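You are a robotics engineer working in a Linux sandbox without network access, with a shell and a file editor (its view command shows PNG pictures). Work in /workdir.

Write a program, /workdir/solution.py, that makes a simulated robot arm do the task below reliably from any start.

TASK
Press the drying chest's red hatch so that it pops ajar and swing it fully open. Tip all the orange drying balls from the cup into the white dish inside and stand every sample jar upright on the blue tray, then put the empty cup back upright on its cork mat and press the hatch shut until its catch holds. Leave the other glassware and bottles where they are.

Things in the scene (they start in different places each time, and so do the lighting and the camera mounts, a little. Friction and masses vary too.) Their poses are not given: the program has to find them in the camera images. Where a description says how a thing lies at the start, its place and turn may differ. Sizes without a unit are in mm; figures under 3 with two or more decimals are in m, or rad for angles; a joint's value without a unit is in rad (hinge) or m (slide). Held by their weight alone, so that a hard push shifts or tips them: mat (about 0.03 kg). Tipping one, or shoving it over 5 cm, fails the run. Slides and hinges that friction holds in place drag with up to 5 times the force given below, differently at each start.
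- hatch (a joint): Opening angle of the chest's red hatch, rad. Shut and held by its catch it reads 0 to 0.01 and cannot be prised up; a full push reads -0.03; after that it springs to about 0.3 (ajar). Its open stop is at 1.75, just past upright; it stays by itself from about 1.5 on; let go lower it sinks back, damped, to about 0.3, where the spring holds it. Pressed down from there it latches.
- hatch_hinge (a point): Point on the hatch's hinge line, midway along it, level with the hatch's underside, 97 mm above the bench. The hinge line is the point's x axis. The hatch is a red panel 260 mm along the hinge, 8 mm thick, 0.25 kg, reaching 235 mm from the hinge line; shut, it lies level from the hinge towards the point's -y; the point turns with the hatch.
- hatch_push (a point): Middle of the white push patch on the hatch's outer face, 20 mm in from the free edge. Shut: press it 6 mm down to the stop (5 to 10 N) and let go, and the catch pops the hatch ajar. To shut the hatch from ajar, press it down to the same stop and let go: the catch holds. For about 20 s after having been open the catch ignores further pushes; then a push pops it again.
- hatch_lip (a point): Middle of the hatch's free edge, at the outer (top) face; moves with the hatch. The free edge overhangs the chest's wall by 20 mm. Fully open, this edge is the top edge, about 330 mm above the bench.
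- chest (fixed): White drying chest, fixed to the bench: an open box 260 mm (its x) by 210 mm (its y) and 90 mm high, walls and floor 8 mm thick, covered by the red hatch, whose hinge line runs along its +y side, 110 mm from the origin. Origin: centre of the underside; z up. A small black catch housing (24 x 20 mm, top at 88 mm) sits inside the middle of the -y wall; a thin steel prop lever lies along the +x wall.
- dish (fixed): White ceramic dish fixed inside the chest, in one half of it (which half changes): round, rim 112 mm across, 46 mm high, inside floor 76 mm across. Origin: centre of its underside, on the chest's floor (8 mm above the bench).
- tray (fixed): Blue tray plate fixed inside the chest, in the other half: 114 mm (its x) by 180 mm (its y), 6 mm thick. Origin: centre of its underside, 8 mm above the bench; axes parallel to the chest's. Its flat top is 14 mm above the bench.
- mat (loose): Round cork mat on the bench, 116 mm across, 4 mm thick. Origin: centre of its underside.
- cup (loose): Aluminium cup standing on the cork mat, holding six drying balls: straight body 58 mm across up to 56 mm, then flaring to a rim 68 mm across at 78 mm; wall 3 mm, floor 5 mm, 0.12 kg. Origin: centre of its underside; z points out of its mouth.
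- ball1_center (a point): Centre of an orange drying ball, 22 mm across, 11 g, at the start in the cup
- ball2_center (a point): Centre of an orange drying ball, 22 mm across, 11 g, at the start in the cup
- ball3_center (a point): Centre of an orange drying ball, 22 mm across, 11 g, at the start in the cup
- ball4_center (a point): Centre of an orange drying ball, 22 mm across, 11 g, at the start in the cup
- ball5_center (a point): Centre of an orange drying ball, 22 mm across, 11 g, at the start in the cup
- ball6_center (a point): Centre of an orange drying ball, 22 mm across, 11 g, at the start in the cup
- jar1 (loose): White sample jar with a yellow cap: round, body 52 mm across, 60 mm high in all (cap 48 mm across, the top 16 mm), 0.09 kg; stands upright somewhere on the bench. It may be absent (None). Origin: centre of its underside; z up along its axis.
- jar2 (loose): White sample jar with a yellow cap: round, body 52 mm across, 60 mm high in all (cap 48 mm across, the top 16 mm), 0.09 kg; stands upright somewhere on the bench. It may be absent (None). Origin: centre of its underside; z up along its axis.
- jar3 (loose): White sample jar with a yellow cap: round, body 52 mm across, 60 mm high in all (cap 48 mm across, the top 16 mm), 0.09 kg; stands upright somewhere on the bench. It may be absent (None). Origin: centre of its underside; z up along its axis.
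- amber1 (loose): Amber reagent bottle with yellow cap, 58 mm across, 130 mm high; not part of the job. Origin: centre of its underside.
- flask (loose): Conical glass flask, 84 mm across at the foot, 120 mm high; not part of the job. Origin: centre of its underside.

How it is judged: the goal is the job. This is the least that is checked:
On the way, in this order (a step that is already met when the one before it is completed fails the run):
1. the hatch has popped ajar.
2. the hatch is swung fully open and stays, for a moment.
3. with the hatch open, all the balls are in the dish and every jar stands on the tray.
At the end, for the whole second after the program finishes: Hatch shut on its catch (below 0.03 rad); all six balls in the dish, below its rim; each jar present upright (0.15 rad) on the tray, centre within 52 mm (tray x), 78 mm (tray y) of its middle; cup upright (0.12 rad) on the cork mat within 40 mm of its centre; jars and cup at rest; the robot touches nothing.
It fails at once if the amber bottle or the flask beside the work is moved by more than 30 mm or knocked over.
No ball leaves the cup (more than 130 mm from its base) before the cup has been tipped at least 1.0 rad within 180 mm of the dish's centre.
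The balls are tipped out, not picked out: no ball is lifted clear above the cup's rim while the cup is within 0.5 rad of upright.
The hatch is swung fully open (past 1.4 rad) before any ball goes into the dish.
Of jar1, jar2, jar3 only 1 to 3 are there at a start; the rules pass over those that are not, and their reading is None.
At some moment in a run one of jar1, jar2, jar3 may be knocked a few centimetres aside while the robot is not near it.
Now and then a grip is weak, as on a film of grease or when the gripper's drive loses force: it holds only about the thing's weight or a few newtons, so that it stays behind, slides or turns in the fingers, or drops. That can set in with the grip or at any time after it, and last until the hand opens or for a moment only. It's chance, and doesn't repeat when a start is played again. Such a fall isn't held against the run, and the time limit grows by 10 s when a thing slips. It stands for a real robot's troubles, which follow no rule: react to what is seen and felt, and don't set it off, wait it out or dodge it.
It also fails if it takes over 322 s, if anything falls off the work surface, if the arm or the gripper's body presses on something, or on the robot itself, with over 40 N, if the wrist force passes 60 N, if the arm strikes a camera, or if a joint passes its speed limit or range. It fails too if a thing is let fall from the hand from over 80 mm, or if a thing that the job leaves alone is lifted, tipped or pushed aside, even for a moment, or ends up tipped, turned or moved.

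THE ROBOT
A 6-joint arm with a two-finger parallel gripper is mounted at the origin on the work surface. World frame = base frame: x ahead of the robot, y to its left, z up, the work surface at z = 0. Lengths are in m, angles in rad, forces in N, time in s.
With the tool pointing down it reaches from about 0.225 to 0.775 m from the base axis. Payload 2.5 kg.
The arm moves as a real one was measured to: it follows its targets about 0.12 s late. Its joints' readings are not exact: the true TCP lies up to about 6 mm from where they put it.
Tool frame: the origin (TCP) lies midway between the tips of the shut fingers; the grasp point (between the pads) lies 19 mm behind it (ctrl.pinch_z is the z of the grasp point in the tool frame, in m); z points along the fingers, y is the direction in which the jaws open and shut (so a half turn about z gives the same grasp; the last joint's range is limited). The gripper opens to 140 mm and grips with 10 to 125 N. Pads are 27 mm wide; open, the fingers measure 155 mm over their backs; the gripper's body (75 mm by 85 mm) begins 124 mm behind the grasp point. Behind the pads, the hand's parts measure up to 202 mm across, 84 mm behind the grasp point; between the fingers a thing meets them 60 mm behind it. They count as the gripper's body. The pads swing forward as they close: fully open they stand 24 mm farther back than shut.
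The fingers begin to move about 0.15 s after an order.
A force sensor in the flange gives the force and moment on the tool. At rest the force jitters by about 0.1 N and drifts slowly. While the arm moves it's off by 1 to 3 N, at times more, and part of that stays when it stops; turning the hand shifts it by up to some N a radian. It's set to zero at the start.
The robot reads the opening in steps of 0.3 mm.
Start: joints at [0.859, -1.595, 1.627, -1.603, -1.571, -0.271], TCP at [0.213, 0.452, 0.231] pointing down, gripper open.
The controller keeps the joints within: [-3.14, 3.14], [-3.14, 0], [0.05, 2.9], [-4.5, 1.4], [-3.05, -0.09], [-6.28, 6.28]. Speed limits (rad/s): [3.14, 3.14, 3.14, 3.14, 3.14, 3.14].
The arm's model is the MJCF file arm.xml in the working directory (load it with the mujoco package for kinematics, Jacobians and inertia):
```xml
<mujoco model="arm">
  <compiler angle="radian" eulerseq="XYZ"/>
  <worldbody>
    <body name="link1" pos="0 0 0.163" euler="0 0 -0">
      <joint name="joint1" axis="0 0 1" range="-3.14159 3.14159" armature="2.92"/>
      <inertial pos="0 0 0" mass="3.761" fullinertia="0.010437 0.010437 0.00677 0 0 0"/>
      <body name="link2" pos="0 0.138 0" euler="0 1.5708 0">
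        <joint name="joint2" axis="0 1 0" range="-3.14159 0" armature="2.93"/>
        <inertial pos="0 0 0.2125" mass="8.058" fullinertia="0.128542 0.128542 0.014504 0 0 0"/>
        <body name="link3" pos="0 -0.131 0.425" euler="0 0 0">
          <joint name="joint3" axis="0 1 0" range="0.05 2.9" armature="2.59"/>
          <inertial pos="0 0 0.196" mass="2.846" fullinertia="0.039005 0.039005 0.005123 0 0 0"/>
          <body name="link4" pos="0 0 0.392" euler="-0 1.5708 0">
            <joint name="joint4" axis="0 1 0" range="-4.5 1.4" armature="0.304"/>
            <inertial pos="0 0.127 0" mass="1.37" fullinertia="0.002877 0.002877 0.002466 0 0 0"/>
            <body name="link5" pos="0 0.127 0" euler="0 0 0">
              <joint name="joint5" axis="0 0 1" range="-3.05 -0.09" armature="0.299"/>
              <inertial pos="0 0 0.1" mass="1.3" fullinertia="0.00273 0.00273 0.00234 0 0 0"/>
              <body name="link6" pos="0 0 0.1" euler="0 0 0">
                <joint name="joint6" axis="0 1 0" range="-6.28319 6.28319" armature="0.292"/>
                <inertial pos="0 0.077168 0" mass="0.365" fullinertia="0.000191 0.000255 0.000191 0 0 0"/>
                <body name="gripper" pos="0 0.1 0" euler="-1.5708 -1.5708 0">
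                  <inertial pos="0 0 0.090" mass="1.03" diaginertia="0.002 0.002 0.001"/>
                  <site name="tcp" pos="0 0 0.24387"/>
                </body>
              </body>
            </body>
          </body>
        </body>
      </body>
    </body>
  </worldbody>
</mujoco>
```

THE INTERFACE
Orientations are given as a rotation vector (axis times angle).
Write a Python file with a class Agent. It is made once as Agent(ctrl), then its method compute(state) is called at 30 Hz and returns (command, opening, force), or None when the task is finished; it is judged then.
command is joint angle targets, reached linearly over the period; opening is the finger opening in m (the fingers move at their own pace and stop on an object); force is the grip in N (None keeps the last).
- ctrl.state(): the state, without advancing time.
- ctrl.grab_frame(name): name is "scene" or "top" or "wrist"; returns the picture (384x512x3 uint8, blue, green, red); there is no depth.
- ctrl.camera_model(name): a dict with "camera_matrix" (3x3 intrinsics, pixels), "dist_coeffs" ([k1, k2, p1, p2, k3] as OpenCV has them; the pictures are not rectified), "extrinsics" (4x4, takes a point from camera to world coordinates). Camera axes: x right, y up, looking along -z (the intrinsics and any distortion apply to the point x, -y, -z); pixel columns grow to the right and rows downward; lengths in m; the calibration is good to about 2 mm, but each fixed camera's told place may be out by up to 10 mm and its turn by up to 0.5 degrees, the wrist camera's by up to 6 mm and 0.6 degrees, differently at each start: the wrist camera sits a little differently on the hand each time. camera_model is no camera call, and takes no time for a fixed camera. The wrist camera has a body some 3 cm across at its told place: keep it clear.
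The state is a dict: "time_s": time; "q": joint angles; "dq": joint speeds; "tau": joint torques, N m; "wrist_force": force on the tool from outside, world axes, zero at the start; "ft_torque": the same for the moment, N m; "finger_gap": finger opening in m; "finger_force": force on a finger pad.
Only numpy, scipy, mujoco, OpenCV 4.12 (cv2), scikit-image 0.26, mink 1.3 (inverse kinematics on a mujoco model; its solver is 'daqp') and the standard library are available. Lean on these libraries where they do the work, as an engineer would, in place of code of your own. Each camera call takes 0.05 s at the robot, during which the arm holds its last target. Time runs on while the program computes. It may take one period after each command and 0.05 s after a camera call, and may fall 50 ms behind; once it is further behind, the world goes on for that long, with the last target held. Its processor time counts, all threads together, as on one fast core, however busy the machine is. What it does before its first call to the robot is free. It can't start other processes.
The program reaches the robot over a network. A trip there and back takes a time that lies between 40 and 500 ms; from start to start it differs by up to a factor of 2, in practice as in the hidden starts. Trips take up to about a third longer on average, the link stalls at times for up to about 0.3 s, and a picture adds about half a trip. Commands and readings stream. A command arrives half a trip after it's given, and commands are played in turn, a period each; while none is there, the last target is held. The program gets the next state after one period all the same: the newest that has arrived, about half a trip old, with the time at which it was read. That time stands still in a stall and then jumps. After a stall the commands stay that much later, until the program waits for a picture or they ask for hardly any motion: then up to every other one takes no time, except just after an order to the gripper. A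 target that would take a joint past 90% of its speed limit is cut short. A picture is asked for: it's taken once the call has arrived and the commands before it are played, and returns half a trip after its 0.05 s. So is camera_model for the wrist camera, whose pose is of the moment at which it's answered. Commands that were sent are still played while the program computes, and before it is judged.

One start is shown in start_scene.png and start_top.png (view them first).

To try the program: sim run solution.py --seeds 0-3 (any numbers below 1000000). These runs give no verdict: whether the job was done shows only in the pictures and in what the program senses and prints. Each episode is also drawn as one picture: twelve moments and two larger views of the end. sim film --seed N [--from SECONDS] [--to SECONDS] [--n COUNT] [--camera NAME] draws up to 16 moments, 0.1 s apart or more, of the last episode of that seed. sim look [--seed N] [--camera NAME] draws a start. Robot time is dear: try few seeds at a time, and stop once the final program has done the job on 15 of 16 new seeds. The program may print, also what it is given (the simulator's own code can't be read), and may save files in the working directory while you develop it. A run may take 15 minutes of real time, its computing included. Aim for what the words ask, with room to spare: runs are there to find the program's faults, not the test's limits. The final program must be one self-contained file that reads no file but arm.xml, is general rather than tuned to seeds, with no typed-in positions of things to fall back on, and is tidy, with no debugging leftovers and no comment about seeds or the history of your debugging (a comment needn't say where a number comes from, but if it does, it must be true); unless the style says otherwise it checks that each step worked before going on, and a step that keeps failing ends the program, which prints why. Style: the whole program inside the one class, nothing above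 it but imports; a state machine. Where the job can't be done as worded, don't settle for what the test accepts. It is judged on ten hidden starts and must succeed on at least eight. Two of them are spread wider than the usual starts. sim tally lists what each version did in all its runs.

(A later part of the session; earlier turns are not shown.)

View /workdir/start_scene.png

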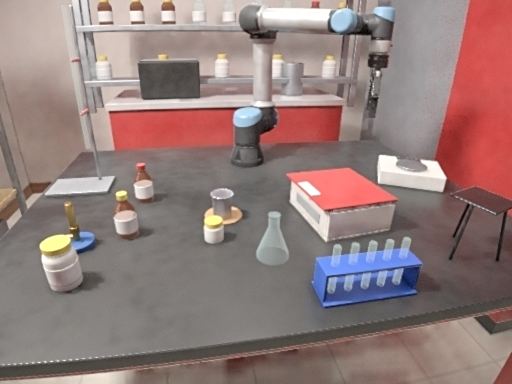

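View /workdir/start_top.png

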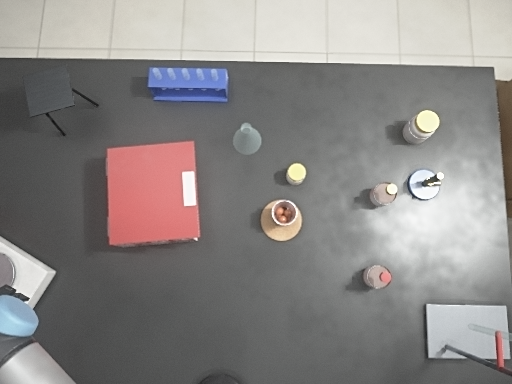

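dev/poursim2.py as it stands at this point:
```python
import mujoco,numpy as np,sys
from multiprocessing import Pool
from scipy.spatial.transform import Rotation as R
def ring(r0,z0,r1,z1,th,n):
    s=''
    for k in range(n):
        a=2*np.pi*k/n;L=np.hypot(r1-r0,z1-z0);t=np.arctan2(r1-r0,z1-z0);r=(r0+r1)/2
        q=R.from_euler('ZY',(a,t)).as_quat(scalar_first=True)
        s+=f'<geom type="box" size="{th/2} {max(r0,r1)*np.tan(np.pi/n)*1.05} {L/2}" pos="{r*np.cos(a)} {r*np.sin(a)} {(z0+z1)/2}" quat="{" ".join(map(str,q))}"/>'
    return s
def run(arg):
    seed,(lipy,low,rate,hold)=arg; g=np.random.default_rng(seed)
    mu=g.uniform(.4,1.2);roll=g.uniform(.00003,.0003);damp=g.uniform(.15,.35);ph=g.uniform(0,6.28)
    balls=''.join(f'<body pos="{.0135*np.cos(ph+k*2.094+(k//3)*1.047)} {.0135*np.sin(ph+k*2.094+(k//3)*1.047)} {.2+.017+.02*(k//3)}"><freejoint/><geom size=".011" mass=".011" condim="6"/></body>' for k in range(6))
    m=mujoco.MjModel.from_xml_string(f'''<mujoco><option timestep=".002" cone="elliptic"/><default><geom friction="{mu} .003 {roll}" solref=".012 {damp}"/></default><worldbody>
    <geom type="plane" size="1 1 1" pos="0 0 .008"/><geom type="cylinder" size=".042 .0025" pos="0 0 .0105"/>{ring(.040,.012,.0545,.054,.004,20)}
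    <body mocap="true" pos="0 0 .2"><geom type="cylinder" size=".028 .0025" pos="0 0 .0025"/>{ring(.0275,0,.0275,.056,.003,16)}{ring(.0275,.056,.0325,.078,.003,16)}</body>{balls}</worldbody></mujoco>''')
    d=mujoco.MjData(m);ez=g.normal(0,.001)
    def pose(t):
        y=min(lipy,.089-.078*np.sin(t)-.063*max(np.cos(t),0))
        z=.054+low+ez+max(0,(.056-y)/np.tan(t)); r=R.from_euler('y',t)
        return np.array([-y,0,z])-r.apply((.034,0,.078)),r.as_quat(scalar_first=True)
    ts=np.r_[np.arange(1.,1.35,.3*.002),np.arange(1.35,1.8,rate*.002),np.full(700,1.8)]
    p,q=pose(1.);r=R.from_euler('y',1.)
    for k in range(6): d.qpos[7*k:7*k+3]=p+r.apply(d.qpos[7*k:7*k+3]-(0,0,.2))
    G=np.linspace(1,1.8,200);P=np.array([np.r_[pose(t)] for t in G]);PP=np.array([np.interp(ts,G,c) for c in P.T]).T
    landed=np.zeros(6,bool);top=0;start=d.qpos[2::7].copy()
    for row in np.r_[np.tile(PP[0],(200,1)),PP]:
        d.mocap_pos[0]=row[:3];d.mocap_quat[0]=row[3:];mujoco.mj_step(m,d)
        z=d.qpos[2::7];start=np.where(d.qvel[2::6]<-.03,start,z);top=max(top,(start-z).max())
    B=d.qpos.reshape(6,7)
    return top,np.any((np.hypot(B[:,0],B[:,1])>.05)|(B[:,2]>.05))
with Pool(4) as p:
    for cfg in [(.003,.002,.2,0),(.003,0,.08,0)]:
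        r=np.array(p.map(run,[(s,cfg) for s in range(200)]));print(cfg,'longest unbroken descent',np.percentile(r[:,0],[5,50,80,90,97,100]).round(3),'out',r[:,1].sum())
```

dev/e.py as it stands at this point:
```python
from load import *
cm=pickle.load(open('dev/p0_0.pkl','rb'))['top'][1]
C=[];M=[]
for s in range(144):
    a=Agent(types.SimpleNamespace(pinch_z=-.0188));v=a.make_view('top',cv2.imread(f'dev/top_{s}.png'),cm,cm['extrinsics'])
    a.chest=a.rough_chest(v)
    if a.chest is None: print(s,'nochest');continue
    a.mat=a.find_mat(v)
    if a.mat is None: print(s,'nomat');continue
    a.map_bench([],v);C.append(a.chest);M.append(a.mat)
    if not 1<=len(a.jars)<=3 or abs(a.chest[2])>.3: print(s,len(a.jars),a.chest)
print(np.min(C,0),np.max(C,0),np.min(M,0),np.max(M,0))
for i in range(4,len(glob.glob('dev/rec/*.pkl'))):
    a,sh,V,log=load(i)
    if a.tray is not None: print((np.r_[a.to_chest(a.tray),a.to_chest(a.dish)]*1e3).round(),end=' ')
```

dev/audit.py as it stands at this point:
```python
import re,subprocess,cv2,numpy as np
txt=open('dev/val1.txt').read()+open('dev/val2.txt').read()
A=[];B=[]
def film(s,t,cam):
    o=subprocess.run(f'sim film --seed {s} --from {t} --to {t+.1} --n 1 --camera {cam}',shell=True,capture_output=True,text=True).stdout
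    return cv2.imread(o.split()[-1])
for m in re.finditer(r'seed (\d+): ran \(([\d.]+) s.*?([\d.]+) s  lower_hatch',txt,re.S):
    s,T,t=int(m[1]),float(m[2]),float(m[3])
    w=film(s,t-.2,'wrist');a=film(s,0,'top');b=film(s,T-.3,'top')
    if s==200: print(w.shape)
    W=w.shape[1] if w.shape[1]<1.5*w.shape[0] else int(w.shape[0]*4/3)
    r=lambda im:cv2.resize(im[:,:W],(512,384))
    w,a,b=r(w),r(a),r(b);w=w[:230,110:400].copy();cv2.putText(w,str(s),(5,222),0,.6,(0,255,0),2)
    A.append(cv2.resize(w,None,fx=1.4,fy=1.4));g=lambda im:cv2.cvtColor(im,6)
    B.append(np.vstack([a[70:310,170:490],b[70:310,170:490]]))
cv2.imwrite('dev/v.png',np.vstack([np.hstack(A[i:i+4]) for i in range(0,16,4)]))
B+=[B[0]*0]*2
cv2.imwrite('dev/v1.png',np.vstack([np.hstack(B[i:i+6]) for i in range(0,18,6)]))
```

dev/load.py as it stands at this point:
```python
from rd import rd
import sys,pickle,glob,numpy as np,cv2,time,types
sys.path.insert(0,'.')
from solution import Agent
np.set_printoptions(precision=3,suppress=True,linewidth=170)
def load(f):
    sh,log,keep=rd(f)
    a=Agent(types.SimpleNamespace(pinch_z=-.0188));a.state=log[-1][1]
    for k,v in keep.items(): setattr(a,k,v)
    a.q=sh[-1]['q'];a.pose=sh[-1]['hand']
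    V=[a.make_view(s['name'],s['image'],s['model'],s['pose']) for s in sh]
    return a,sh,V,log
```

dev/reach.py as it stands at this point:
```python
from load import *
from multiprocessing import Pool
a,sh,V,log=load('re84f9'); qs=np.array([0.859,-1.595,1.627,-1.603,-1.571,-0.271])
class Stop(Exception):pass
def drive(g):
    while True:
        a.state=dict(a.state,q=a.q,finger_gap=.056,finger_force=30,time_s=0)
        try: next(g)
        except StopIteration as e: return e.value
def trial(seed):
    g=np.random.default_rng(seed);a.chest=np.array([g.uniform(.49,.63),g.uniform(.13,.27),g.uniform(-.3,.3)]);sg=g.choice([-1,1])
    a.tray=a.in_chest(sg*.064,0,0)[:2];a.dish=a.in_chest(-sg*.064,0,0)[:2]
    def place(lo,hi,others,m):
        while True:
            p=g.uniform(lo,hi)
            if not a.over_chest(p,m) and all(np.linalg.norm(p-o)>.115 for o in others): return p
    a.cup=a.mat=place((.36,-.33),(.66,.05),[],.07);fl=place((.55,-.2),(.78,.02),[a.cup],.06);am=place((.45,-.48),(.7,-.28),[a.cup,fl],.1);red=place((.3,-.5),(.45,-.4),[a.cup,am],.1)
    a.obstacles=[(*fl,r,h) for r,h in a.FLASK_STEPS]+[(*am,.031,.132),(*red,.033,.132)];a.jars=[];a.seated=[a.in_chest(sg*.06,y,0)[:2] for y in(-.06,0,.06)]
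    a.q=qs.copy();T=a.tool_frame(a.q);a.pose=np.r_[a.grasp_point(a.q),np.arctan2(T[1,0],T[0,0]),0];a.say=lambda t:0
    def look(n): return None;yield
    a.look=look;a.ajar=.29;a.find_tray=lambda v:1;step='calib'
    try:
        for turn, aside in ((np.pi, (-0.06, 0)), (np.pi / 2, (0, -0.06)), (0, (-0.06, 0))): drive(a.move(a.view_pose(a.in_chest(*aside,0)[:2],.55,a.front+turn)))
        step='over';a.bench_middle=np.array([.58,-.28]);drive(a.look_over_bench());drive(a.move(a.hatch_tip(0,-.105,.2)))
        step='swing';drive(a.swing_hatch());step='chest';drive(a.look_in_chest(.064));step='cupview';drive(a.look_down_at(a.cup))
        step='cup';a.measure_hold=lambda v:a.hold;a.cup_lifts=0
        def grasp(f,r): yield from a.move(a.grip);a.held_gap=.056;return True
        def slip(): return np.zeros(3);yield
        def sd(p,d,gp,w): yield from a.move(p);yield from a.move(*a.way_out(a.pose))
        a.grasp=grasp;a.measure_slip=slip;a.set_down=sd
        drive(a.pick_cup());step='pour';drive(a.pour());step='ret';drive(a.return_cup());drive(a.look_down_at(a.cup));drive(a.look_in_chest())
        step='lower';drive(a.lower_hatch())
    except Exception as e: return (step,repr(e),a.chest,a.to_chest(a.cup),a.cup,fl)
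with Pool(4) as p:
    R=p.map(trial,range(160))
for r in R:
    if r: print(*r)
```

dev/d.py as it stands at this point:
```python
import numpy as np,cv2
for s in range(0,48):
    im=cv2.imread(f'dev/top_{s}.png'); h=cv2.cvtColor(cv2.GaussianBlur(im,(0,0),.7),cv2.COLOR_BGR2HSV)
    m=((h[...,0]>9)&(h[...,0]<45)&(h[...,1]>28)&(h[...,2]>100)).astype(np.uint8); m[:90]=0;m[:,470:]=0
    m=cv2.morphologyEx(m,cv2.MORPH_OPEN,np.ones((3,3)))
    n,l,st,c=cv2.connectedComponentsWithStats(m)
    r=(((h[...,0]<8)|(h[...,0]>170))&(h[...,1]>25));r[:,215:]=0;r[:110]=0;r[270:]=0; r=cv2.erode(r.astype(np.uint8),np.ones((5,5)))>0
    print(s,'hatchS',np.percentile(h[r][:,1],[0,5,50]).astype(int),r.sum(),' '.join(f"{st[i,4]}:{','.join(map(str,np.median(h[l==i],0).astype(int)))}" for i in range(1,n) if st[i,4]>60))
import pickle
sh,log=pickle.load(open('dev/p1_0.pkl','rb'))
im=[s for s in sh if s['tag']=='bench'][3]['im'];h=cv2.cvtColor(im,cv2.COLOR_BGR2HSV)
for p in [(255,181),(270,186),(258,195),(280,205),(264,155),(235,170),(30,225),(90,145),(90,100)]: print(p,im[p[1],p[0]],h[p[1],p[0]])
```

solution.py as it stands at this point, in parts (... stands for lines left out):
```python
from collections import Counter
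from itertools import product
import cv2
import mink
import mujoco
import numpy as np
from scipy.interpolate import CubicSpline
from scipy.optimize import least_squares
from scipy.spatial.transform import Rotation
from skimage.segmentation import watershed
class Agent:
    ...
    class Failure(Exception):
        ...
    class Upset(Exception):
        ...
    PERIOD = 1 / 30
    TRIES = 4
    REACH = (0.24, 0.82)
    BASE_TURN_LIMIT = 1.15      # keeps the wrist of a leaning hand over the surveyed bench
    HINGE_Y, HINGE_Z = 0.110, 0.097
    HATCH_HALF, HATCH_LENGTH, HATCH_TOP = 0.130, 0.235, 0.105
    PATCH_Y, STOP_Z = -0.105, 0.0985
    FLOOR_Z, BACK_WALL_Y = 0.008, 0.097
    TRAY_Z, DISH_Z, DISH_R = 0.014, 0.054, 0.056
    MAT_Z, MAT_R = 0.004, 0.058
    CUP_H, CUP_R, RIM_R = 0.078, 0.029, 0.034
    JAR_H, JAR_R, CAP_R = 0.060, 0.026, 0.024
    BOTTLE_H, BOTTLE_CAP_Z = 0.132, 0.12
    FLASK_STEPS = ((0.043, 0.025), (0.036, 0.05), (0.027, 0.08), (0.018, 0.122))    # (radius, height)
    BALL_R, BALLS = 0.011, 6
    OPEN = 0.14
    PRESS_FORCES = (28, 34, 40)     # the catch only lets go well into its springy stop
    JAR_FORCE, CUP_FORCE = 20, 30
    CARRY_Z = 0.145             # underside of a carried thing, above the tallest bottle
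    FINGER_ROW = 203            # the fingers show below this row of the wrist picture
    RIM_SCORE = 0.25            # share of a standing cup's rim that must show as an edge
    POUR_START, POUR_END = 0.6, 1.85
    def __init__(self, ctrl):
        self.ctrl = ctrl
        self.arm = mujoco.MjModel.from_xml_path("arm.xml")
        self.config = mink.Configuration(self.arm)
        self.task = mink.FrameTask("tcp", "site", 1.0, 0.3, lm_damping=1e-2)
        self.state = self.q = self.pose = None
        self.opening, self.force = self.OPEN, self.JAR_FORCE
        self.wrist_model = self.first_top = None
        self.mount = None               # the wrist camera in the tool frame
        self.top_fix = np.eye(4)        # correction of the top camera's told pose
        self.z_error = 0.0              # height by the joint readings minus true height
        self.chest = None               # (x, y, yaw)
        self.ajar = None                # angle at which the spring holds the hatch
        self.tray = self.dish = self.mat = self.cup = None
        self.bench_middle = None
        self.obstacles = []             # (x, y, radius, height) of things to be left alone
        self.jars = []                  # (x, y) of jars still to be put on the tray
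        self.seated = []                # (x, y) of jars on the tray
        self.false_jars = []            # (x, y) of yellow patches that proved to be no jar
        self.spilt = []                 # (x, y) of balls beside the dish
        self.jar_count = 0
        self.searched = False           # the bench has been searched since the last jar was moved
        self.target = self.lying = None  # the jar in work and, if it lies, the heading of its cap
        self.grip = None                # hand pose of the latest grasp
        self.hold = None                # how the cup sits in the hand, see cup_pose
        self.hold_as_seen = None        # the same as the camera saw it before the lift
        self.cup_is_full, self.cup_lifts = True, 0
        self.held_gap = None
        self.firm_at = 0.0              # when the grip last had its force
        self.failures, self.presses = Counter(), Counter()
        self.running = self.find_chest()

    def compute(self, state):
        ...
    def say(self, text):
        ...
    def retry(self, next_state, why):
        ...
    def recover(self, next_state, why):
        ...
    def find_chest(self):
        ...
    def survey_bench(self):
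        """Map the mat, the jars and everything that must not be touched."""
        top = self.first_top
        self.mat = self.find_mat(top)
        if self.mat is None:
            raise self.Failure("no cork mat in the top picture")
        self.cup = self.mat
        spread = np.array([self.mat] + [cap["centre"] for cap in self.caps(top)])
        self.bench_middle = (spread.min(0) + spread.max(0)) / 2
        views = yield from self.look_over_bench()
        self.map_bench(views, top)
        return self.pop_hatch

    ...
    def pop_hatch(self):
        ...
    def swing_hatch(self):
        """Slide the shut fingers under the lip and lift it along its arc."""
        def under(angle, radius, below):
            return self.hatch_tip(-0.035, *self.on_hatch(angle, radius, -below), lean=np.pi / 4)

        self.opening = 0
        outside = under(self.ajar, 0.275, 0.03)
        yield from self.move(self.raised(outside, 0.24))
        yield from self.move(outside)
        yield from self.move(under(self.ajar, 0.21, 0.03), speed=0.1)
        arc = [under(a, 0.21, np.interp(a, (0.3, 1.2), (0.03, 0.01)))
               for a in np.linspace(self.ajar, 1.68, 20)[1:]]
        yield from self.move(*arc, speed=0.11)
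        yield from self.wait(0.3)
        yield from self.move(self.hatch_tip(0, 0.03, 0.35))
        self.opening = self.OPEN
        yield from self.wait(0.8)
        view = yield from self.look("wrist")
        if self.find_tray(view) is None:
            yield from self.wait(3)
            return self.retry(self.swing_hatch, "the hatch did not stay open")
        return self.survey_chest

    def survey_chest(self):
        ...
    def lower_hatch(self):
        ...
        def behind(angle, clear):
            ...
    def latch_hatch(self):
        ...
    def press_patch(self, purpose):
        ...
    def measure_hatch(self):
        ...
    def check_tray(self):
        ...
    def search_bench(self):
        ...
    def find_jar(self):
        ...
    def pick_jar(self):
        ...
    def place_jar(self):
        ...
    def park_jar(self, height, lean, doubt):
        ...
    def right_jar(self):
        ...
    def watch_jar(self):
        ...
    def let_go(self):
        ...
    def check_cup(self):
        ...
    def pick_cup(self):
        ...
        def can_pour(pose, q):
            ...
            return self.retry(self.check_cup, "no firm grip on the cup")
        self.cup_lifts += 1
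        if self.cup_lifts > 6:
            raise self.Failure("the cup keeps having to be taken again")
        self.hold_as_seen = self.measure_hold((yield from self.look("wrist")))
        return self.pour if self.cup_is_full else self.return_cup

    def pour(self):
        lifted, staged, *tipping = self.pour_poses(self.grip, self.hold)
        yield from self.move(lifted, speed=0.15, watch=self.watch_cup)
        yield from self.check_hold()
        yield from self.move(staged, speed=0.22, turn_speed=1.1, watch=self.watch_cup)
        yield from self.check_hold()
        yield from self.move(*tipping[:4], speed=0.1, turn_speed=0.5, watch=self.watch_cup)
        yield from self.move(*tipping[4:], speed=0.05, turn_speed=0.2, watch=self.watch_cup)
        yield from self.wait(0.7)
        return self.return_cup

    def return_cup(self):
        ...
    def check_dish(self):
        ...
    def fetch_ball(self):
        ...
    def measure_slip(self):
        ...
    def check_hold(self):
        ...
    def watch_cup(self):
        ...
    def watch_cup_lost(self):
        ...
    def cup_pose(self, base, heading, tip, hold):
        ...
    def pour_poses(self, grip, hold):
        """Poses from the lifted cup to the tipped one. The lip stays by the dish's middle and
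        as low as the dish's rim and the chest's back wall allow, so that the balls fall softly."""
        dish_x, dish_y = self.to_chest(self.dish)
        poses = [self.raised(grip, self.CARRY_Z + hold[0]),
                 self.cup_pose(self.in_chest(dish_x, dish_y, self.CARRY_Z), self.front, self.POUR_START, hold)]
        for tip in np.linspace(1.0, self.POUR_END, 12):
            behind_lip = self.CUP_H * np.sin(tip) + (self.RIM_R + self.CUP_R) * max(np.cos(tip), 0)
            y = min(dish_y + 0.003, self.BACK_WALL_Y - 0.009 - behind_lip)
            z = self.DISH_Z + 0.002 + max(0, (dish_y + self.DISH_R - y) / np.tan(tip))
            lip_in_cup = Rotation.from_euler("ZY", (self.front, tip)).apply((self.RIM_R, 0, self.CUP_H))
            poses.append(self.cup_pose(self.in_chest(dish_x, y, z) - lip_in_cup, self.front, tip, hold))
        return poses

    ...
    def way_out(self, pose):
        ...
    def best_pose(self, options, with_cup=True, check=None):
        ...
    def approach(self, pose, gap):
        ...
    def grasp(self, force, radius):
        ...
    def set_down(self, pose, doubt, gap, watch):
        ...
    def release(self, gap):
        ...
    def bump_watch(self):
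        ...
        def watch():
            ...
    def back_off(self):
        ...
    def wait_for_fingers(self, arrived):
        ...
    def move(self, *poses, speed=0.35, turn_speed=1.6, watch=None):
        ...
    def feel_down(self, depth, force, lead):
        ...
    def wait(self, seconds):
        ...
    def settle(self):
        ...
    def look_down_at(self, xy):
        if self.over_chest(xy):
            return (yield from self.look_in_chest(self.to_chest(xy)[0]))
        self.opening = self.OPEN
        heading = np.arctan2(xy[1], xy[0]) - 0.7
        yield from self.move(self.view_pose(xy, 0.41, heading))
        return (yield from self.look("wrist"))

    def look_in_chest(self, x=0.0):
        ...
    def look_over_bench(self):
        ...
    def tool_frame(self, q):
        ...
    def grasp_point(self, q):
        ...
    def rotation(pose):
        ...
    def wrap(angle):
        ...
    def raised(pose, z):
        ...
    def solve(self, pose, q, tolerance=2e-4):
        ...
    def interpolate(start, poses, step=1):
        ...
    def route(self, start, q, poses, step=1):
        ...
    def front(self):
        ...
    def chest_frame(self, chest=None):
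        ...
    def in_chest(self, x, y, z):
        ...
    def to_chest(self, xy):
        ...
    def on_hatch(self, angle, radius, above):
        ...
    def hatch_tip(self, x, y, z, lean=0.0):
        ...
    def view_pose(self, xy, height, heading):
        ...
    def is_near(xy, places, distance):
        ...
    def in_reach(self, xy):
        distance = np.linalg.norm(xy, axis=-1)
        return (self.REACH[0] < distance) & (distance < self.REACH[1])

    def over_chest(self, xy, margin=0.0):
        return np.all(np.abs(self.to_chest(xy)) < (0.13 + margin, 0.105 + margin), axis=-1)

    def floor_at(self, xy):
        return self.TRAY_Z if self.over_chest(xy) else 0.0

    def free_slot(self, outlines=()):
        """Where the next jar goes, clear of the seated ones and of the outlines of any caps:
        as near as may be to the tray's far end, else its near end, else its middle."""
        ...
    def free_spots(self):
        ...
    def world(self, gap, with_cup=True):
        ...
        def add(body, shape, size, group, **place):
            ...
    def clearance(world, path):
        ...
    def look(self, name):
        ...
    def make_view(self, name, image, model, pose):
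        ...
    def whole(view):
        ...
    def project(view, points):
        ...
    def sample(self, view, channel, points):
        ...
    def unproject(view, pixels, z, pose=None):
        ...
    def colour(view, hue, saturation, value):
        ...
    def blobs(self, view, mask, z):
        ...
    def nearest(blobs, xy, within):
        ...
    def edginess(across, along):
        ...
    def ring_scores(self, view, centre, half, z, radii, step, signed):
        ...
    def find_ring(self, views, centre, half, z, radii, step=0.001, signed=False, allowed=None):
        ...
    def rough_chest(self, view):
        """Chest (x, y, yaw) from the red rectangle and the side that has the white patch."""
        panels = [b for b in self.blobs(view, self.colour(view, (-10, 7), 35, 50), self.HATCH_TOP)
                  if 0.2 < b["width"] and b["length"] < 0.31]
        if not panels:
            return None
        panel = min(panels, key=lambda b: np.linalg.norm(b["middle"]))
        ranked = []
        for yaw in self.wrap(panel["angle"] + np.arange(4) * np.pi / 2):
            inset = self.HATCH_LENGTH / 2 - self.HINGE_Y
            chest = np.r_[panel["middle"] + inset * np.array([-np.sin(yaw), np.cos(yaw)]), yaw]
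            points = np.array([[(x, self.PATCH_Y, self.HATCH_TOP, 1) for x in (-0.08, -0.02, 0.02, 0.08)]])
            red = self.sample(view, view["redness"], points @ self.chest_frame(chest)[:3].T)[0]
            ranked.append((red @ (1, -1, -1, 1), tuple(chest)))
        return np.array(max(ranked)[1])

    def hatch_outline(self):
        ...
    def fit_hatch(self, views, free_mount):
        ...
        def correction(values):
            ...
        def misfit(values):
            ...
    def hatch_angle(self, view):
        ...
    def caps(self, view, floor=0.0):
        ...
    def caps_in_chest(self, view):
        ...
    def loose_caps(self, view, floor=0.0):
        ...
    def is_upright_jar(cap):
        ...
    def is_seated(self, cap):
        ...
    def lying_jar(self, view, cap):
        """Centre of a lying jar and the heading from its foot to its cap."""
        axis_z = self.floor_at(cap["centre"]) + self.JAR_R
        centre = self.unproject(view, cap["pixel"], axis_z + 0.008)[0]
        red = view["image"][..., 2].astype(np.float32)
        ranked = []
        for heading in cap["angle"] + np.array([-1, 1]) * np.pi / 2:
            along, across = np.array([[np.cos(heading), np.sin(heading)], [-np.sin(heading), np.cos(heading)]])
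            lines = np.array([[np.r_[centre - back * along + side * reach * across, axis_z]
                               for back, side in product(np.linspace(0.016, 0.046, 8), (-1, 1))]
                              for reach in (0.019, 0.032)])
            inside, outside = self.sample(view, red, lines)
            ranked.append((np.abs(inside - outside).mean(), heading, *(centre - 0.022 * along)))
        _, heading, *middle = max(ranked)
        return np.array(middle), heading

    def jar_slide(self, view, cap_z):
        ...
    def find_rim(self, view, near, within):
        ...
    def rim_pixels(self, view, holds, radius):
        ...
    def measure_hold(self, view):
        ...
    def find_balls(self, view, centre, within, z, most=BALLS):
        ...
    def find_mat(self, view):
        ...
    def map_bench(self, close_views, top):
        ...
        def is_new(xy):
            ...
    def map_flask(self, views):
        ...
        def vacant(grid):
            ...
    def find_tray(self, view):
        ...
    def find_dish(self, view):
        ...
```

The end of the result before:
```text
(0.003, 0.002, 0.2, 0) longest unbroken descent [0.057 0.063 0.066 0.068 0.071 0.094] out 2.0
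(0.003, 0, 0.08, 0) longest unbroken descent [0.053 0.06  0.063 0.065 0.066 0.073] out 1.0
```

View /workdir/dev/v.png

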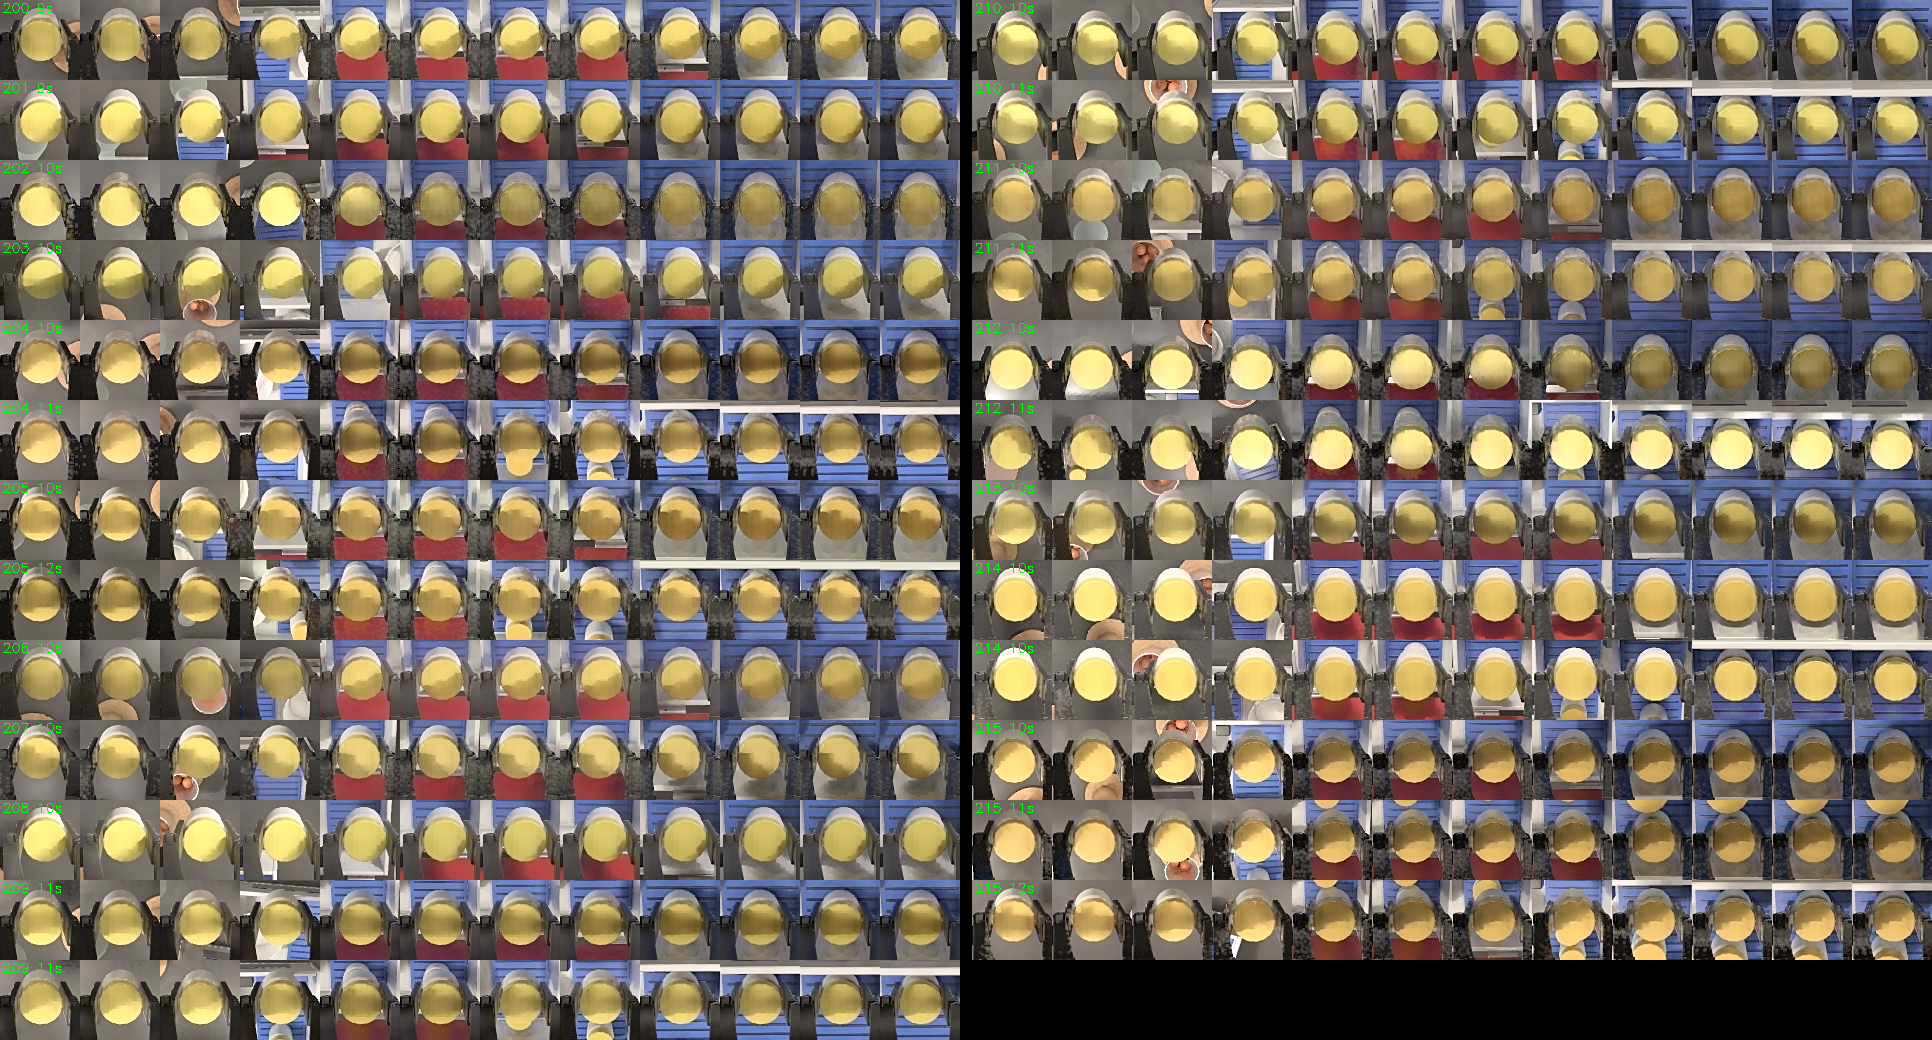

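```bash
cd /workdir; python - <<'E'
s=open('dev/poursim2.py').read()
s=s[:s.index("    for cfg in")]+"""    for cfg in [(.003,.002,.2,0),(.003,.002,.09,0),(.007,.001,.09,0)]:
        r=np.array(p.map(run,[(s,cfg) for s in range(700)]));print(cfg,np.percentile(r[:,0],[50,90,97,99,100]).round(3),'>75mm',(r[:,0]>.075).sum(),'out',r[:,1].sum(),flush=True)
"""
open('dev/poursim2.py','w').write(s)
E
python dev/poursim2.py
```

```text
(0.003, 0.002, 0.2, 0) [0.063 0.068 0.073 0.076 0.094] >75mm 13 out 6.0
(0.003, 0.002, 0.09, 0) [0.062 0.066 0.072 0.075 0.083] >75mm 5 out 3.0
(0.007, 0.001, 0.09, 0) [0.06  0.065 0.066 0.067 0.075] >75mm 1 out 2.0
```

```bash
cd /workdir; python - <<'E'
s=open('solution.py').read()
def rep(a,b):
    global s
    assert a in s,a
    s=s.replace(a,b)
rep('''        yield from self.move(*tipping[:4], speed=0.1, turn_speed=0.5, watch=self.watch_cup)
        yield from self.move(*tipping[4:], speed=0.05, turn_speed=0.2, watch=self.watch_cup)
''','''        yield from self.move((staged + tipping[0]) / 2, speed=0.07, watch=self.watch_cup)
        yield from self.move(*tipping[:6], speed=0.07, turn_speed=0.45, watch=self.watch_cup)
        yield from self.move(*tipping[6:], speed=0.05, turn_speed=0.1, watch=self.watch_cup)
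''')
rep("dish_y + 0.003,","dish_y + 0.007,");rep("self.DISH_Z + 0.002 + max","self.DISH_Z + 0.001 + max")
rep('''    def pour(self):
''','''    def pour(self):
        """Carry the cup over the dish, lower it in stages and tip it slowly."""
''')
open('solution.py','w').write(s)
E
sim run solution.py --seeds 216-223 > dev/val3.txt; grep "^seed.*ran\|stopped\|peaks\|retry\|giving\|done\|Error" dev/val3.txt; sim tally | tail -1
```

```text
seed 216: ran (119.02 s, 1.25 s of it while the program computed)
  peaks (forces smoothed over 0.04 s; joint_speed as a share of its limit): {'wrist_N': 32.38, 'joint_speed': 0.53}
     117.6 s  done
seed 217: ran (117.92 s, 1.34 s of it while the program computed)
  peaks (forces smoothed over 0.04 s; joint_speed as a share of its limit): {'wrist_N': 32.48, 'joint_speed': 0.54}
     116.5 s  done
seed 218: ran (134.39 s, 1.34 s of it while the program computed)
  peaks (forces smoothed over 0.04 s; joint_speed as a share of its limit): {'wrist_N': 33.38, 'joint_speed': 0.53}
      45.8 s  retrying: no firm grip on the jar
     132.9 s  done
seed 219: ran (138.24 s, 1.27 s of it while the program computed)
  peaks (forces smoothed over 0.04 s; joint_speed as a share of its limit): {'wrist_N': 32.13, 'joint_speed': 0.54}
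     136.8 s  done
seed 220: ran (139.02 s, 1.02 s of it while the program computed)
  peaks (forces smoothed over 0.04 s; joint_speed as a share of its limit): {'wrist_N': 32.51, 'joint_speed': 0.53}
     137.6 s  done
seed 221: ran (147.22 s, 1.25 s of it while the program computed)
  peaks (forces smoothed over 0.04 s; joint_speed as a share of its limit): {'wrist_N': 33.38, 'joint_speed': 0.53}
     145.8 s  done
seed 222: ran (3.19 s)
  peaks (forces smoothed over 0.04 s; joint_speed as a share of its limit): {'wrist_N': 0.03, 'joint_speed': 0.0}
       0.4 s  retrying: no red hatch in the top picture
       0.9 s  retrying: no red hatch in the top picture
       1.3 s  retrying: no red hatch in the top picture
       1.8 s  giving up: no red hatch in the top picture
seed 223: ran (117.58 s, 1.25 s of it while the program computed)
  peaks (forces smoothed over 0.04 s; joint_speed as a share of its limit): {'wrist_N': 32.54, 'joint_speed': 0.53}
     116.2 s  done
version 14, solution.py as it stands: 8 runs, on seeds 216-223; peak wrist force 33 N, highest fall 67 mm, largest shift of a thing to be left alone 9 mm
```

```bash
cd /workdir; f=$(sim look --seed 222 --camera top | awk '{print $2}'); mv $f dev/top_222.png; cat > dev/e.py <<'E'
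from load import *
import re,subprocess
cm=pickle.load(open('dev/p0_0.pkl','rb'))['top'][1]
a=Agent(types.SimpleNamespace(pinch_z=-.0188));im=cv2.imread('dev/top_222.png');v=a.make_view('top',im,cm,cm['extrinsics'])
m=a.colour(v,(-10,7),35,50);print([(b['width'],b['length']) for b in a.blobs(v,m,.105)])
P=[im,np.dstack([m*255]*3).astype(np.uint8)]
def film(s,t):
    o=subprocess.run(f'sim film --seed {s} --from {t} --to {t+.1} --n 1 --camera top',shell=True,capture_output=True,text=True).stdout
    return cv2.resize(cv2.imread(o.split()[-1])[:,:600],(512,384))
for m in re.finditer(r'seed (\d+): ran \(([\d.]+) s',open('dev/val3.txt').read()):
    if m[1]=='222': continue
    x,y=film(m[1],0),film(m[1],float(m[2])-.3);g=lambda i:cv2.cvtColor(i,6);d=np.dstack([g(x),g(x),g(y)]);cv2.putText(d,m[1],(5,20),0,.7,(0,255,0),2);P.append(d)
cv2.imwrite('dev/v.png',np.vstack([np.hstack(P[i:i+3]) for i in(0,3,6)]))
E
python dev/e.py
```

View /workdir/dev/v.png

```text
[(np.float64(0.040341468421627766), np.float64(0.04144738349120784)), (np.float64(0.25346134146850274), np.float64(0.3170081554333465))]
```

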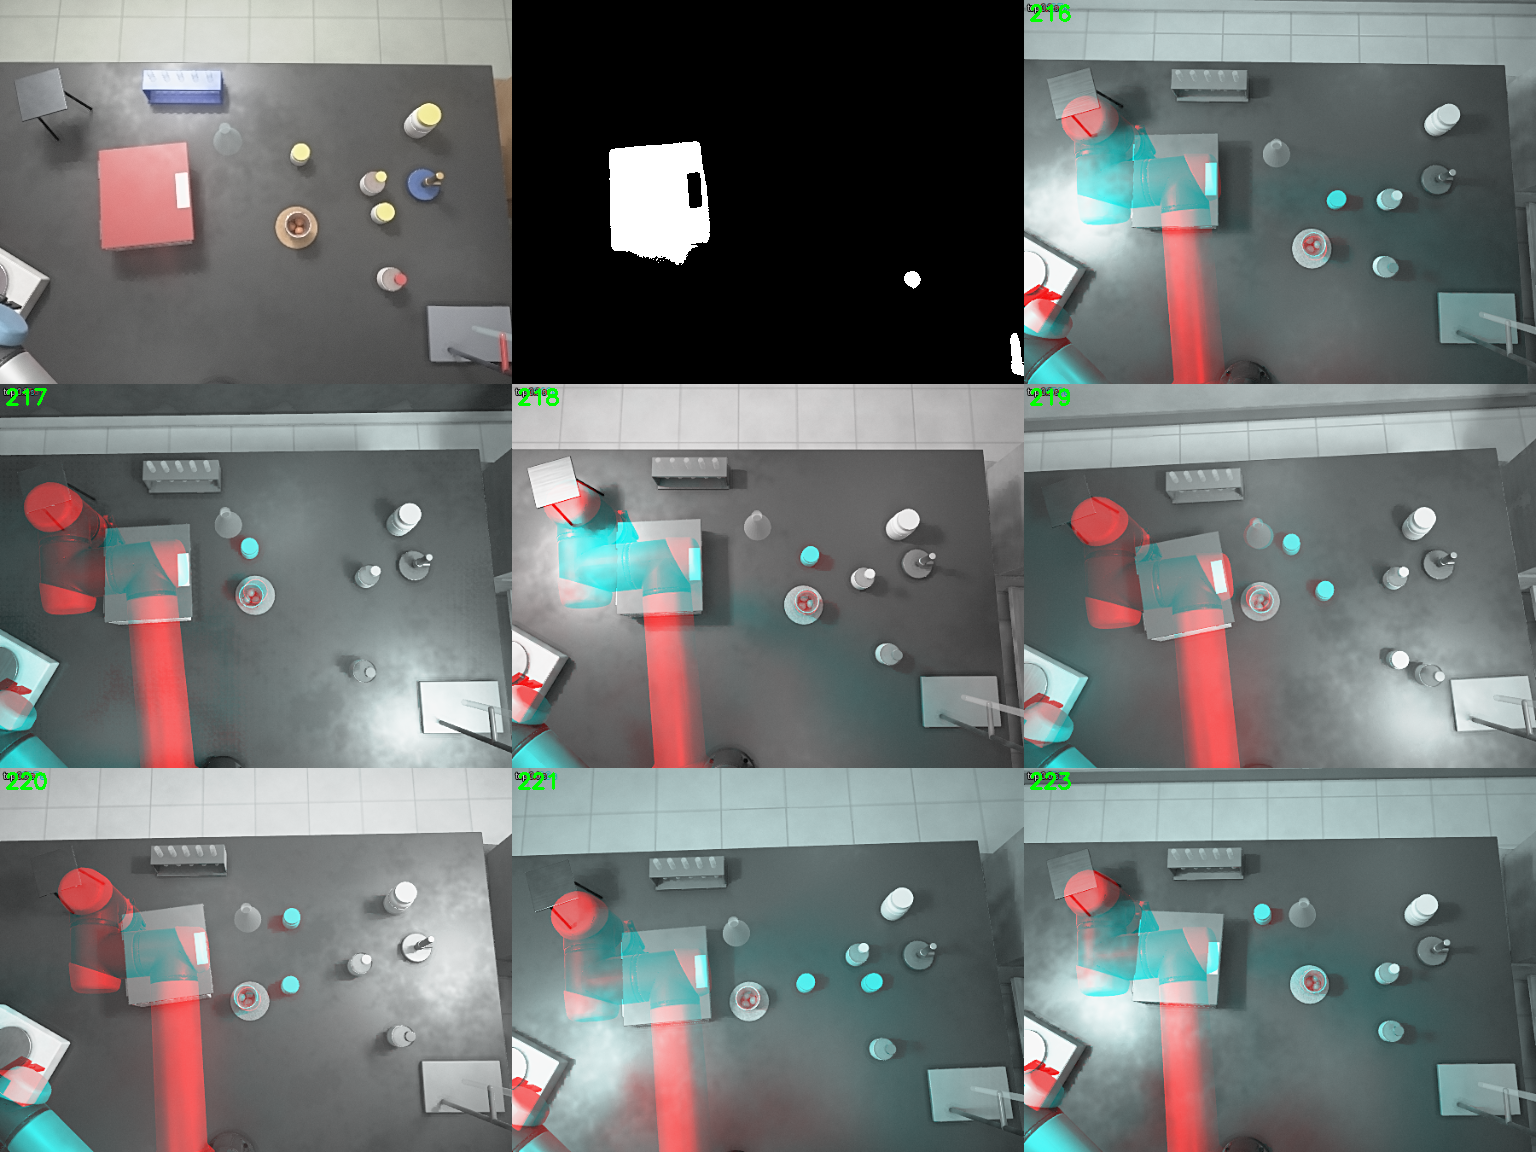

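```bash
cd /workdir; awk '/^seed 219: ran/,/done/' dev/val3.txt | tr -s ' ' | tr '\n' ';'; sim film --seed 219 --from 10 --to 46 --n 16 --camera top; sim film --seed 219 --from 10.2 --to 12.6 --n 4 --camera wrist
```

```text
seed 219: ran (138.24 s, 1.27 s of it while the program computed); peaks (forces smoothed over 0.04 s; joint_speed as a share of its limit): {'wrist_N': 32.13, 'joint_speed': 0.54}; printed:; 7.4 s survey_bench; 11.6 s pop_hatch; 21.8 s swing_hatch; 30.6 s survey_chest; 32.0 s check_tray; 32.2 s find_jar; 35.5 s pick_jar; 40.5 s place_jar; 50.3 s check_tray; 51.8 s find_jar; 54.1 s pick_jar; 58.7 s place_jar; 69.3 s check_tray; 71.2 s search_bench; 78.1 s check_tray; 79.5 s check_cup; 81.4 s pick_cup; 87.0 s pour; 101.7 s return_cup; 114.2 s check_cup; 116.5 s check_dish; 119.8 s lower_hatch; 126.7 s latch_hatch; 136.8 s done;picture: /workdir/pics/part_109_219.png
picture: /workdir/pics/part_110_219.png
```

View /workdir/pics/part_109_219.png

View /workdir/pics/part_110_219.png

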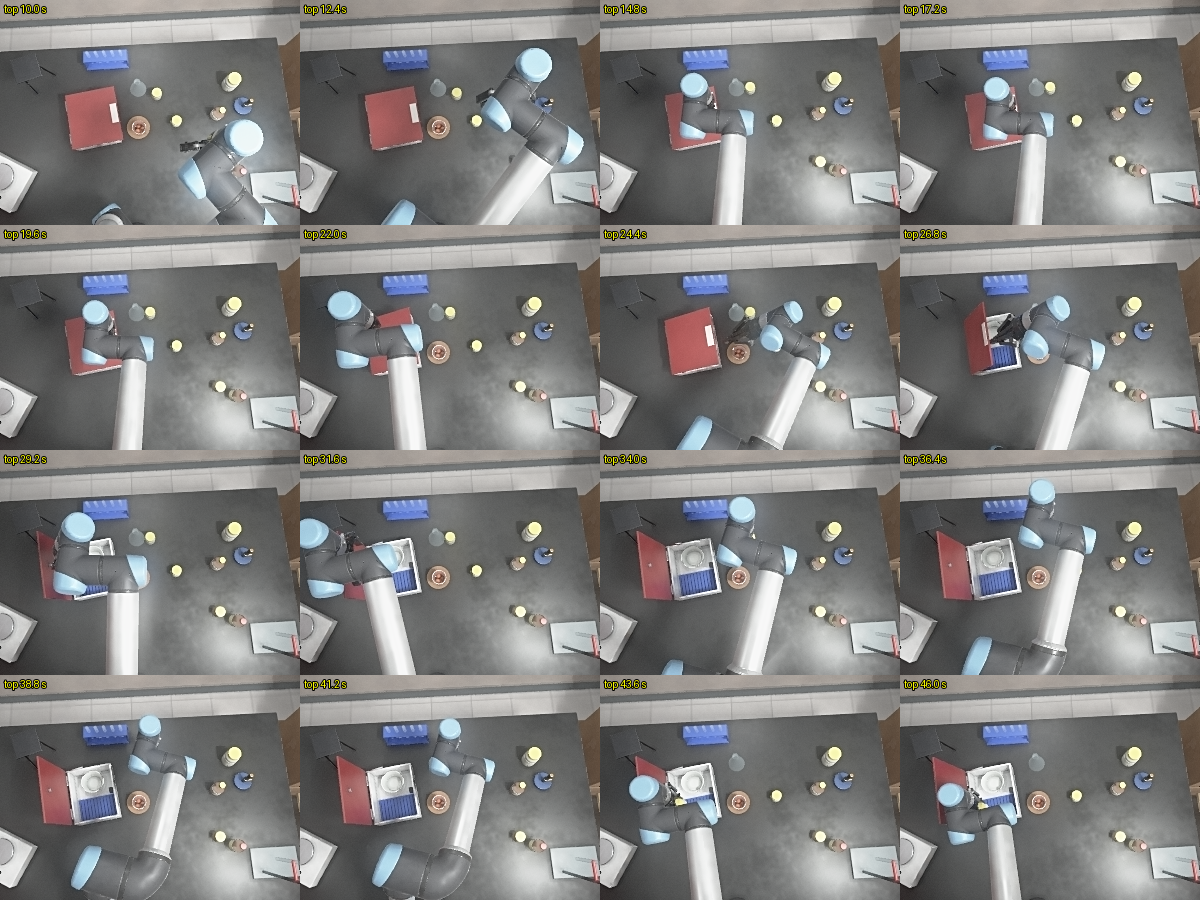

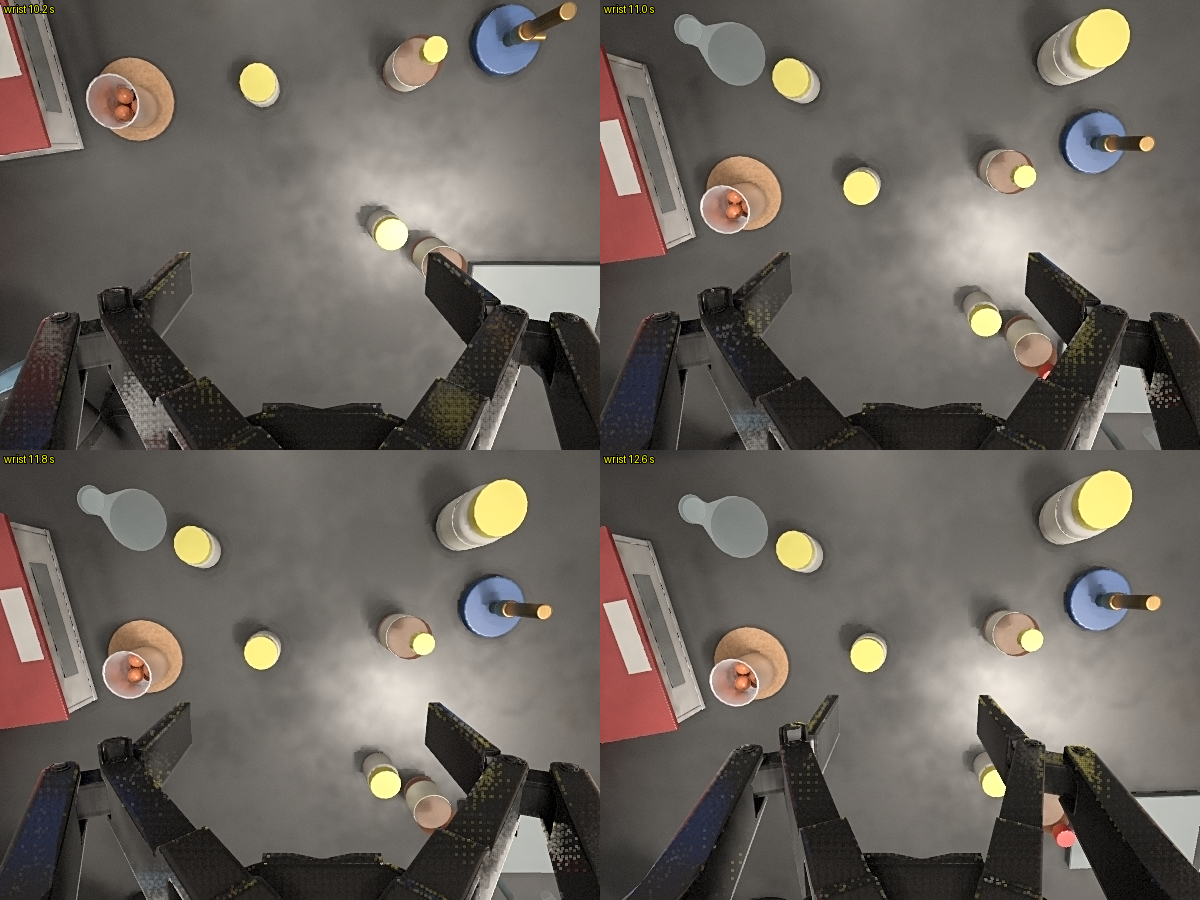

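```bash
cd /workdir; python - <<'E'
s=open('solution.py').read()
def between(a,b,new):
    global s
    i=s.index(a); j=s.index(b,i); s=s[:i]+new+s[j:]
def rep(a,b):
    global s
    assert a in s,a
    s=s.replace(a,b)
rep('''        spread = np.array([self.mat] + [cap["centre"] for cap in self.caps(top)])
        self.bench_middle = (spread.min(0) + spread.max(0)) / 2
''','')
rep("        self.bench_middle = None\n","")
rep('''        self.opening = self.OPEN
        views = []
        for shift in (-0.08, 0.08):
''','''        """Overlapping wrist pictures of the bench before the chest, from near to far."""
        self.opening = self.OPEN
        views = []
        for shift in (-0.17, 0, 0.17):
''')
rep('''    def floor_at(''','''    @property
    def bench_middle(self):
        """At mid reach, and as far before the chest as an overview still shows its front."""
        return np.array([np.mean(self.REACH), self.in_chest(0, -0.43, 0)[1]])

    def floor_at(''')
between("        panels = [b for b in self.blobs(view, self.colour(view, (-10, 7)","        ranked = []\n        for yaw",'''        red = self.colour(view, (-10, 7), 30, 50)
        panels = [blob for least in (20, 35, 50, 65)        # glare pales the hatch, its glow reddens the bench
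                  for blob in self.blobs(view, red & (view["redness"] > least), self.HATCH_TOP)]

        def misfit(blob):
            return max(abs(blob["width"] - self.HATCH_LENGTH), abs(blob["length"] - 2 * self.HATCH_HALF))

        panel = min(panels, key=misfit, default=None)
        if panel is None or misfit(panel) > 0.05:
            return None
''')
rep('''            red = self.sample(view, view["redness"], points @ self.chest_frame(chest)[:3].T)[0]
            ranked.append((red @ (1''','''            redness = self.sample(view, view["redness"], points @ self.chest_frame(chest)[:3].T)[0]
            ranked.append((redness @ (1''')
open('solution.py','w').write(s)
for f in ['dev/tail.py']:
    t=open(f).read().replace(' bench_middle','');open(f,'w').write(t)
t=open('dev/load.py').read().replace("setattr(a,k,v)","k=='bench_middle' or setattr(a,k,v)");open('dev/load.py','w').write(t)
t=open('dev/reach.py').read().replace("a.bench_middle=np.array([.58,-.28]);","");open('dev/reach.py','w').write(t)
E
for s in $(seq 144 420); do f=$(sim look --seed $s --camera top | awk '{print $2}'); mv $f dev/top_$s.png; done
cat > dev/e.py <<'E'
from load import *
cm=pickle.load(open('dev/p0_0.pkl','rb'))['top'][1]
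C=[];M=[];J=[];D=[]
for s in range(421):
    a=Agent(types.SimpleNamespace(pinch_z=-.0188));v=a.make_view('top',cv2.imread(f'dev/top_{s}.png'),cm,cm['extrinsics'])
    a.chest=a.rough_chest(v)
    if a.chest is None: print(s,'nochest');continue
    r=a.chest;a.chest=a.fit_hatch([v],False)[0];D.append(np.abs(r-a.chest))
    a.mat=a.find_mat(v)
    if a.mat is None: print(s,'nomat');continue
    a.map_flask=lambda v:0;a.map_bench([],v);C.append(a.chest);M.append(a.mat);J+=[j-a.bench_middle for j in a.jars]
    if not 1<=len(a.jars)<=3 or abs(a.chest[2])>.33 or s==219: print(s,len(a.jars),a.chest,[(c['centre'],round(c['width'],3),round(c['length'],3)) for c in a.caps(v)] if s==219 else '')
print(np.min(C,0),np.max(C,0),np.min(M,0),np.max(M,0),'jars rel',np.min(J,0),np.max(J,0),np.max(D,0))
E
python dev/e.py; OMP_NUM_THREADS=1 python dev/reach.py
```

```text
11 0 [ 0.542  0.157 -0.142] 
124 0 [0.576 0.178 0.075] 
150 0 [ 0.552  0.208 -0.078] 
168 0 [0.539 0.156 0.073] 
219 2 [0.555 0.158 0.189] [(array([ 0.752, -0.533]), np.float64(0.065), np.float64(0.065)), (array([ 0.683, -0.143]), np.float64(0.047), np.float64(0.051)), (array([ 0.593, -0.46 ]), np.float64(0.03), np.float64(0.03)), (array([ 0.545, -0.236]), np.float64(0.046), np.float64(0.049)), (array([ 0.363, -0.433]), np.float64(0.021), np.float64(0.034))]
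400 0 [ 0.529  0.165 -0.016] 
[ 0.508  0.128 -0.272] [0.618 0.229 0.233] [ 0.366 -0.28 ] [ 0.616 -0.003] jars rel [-0.204 -0.217] [0.206 0.26 ] [0.006 0.007 0.017]
```

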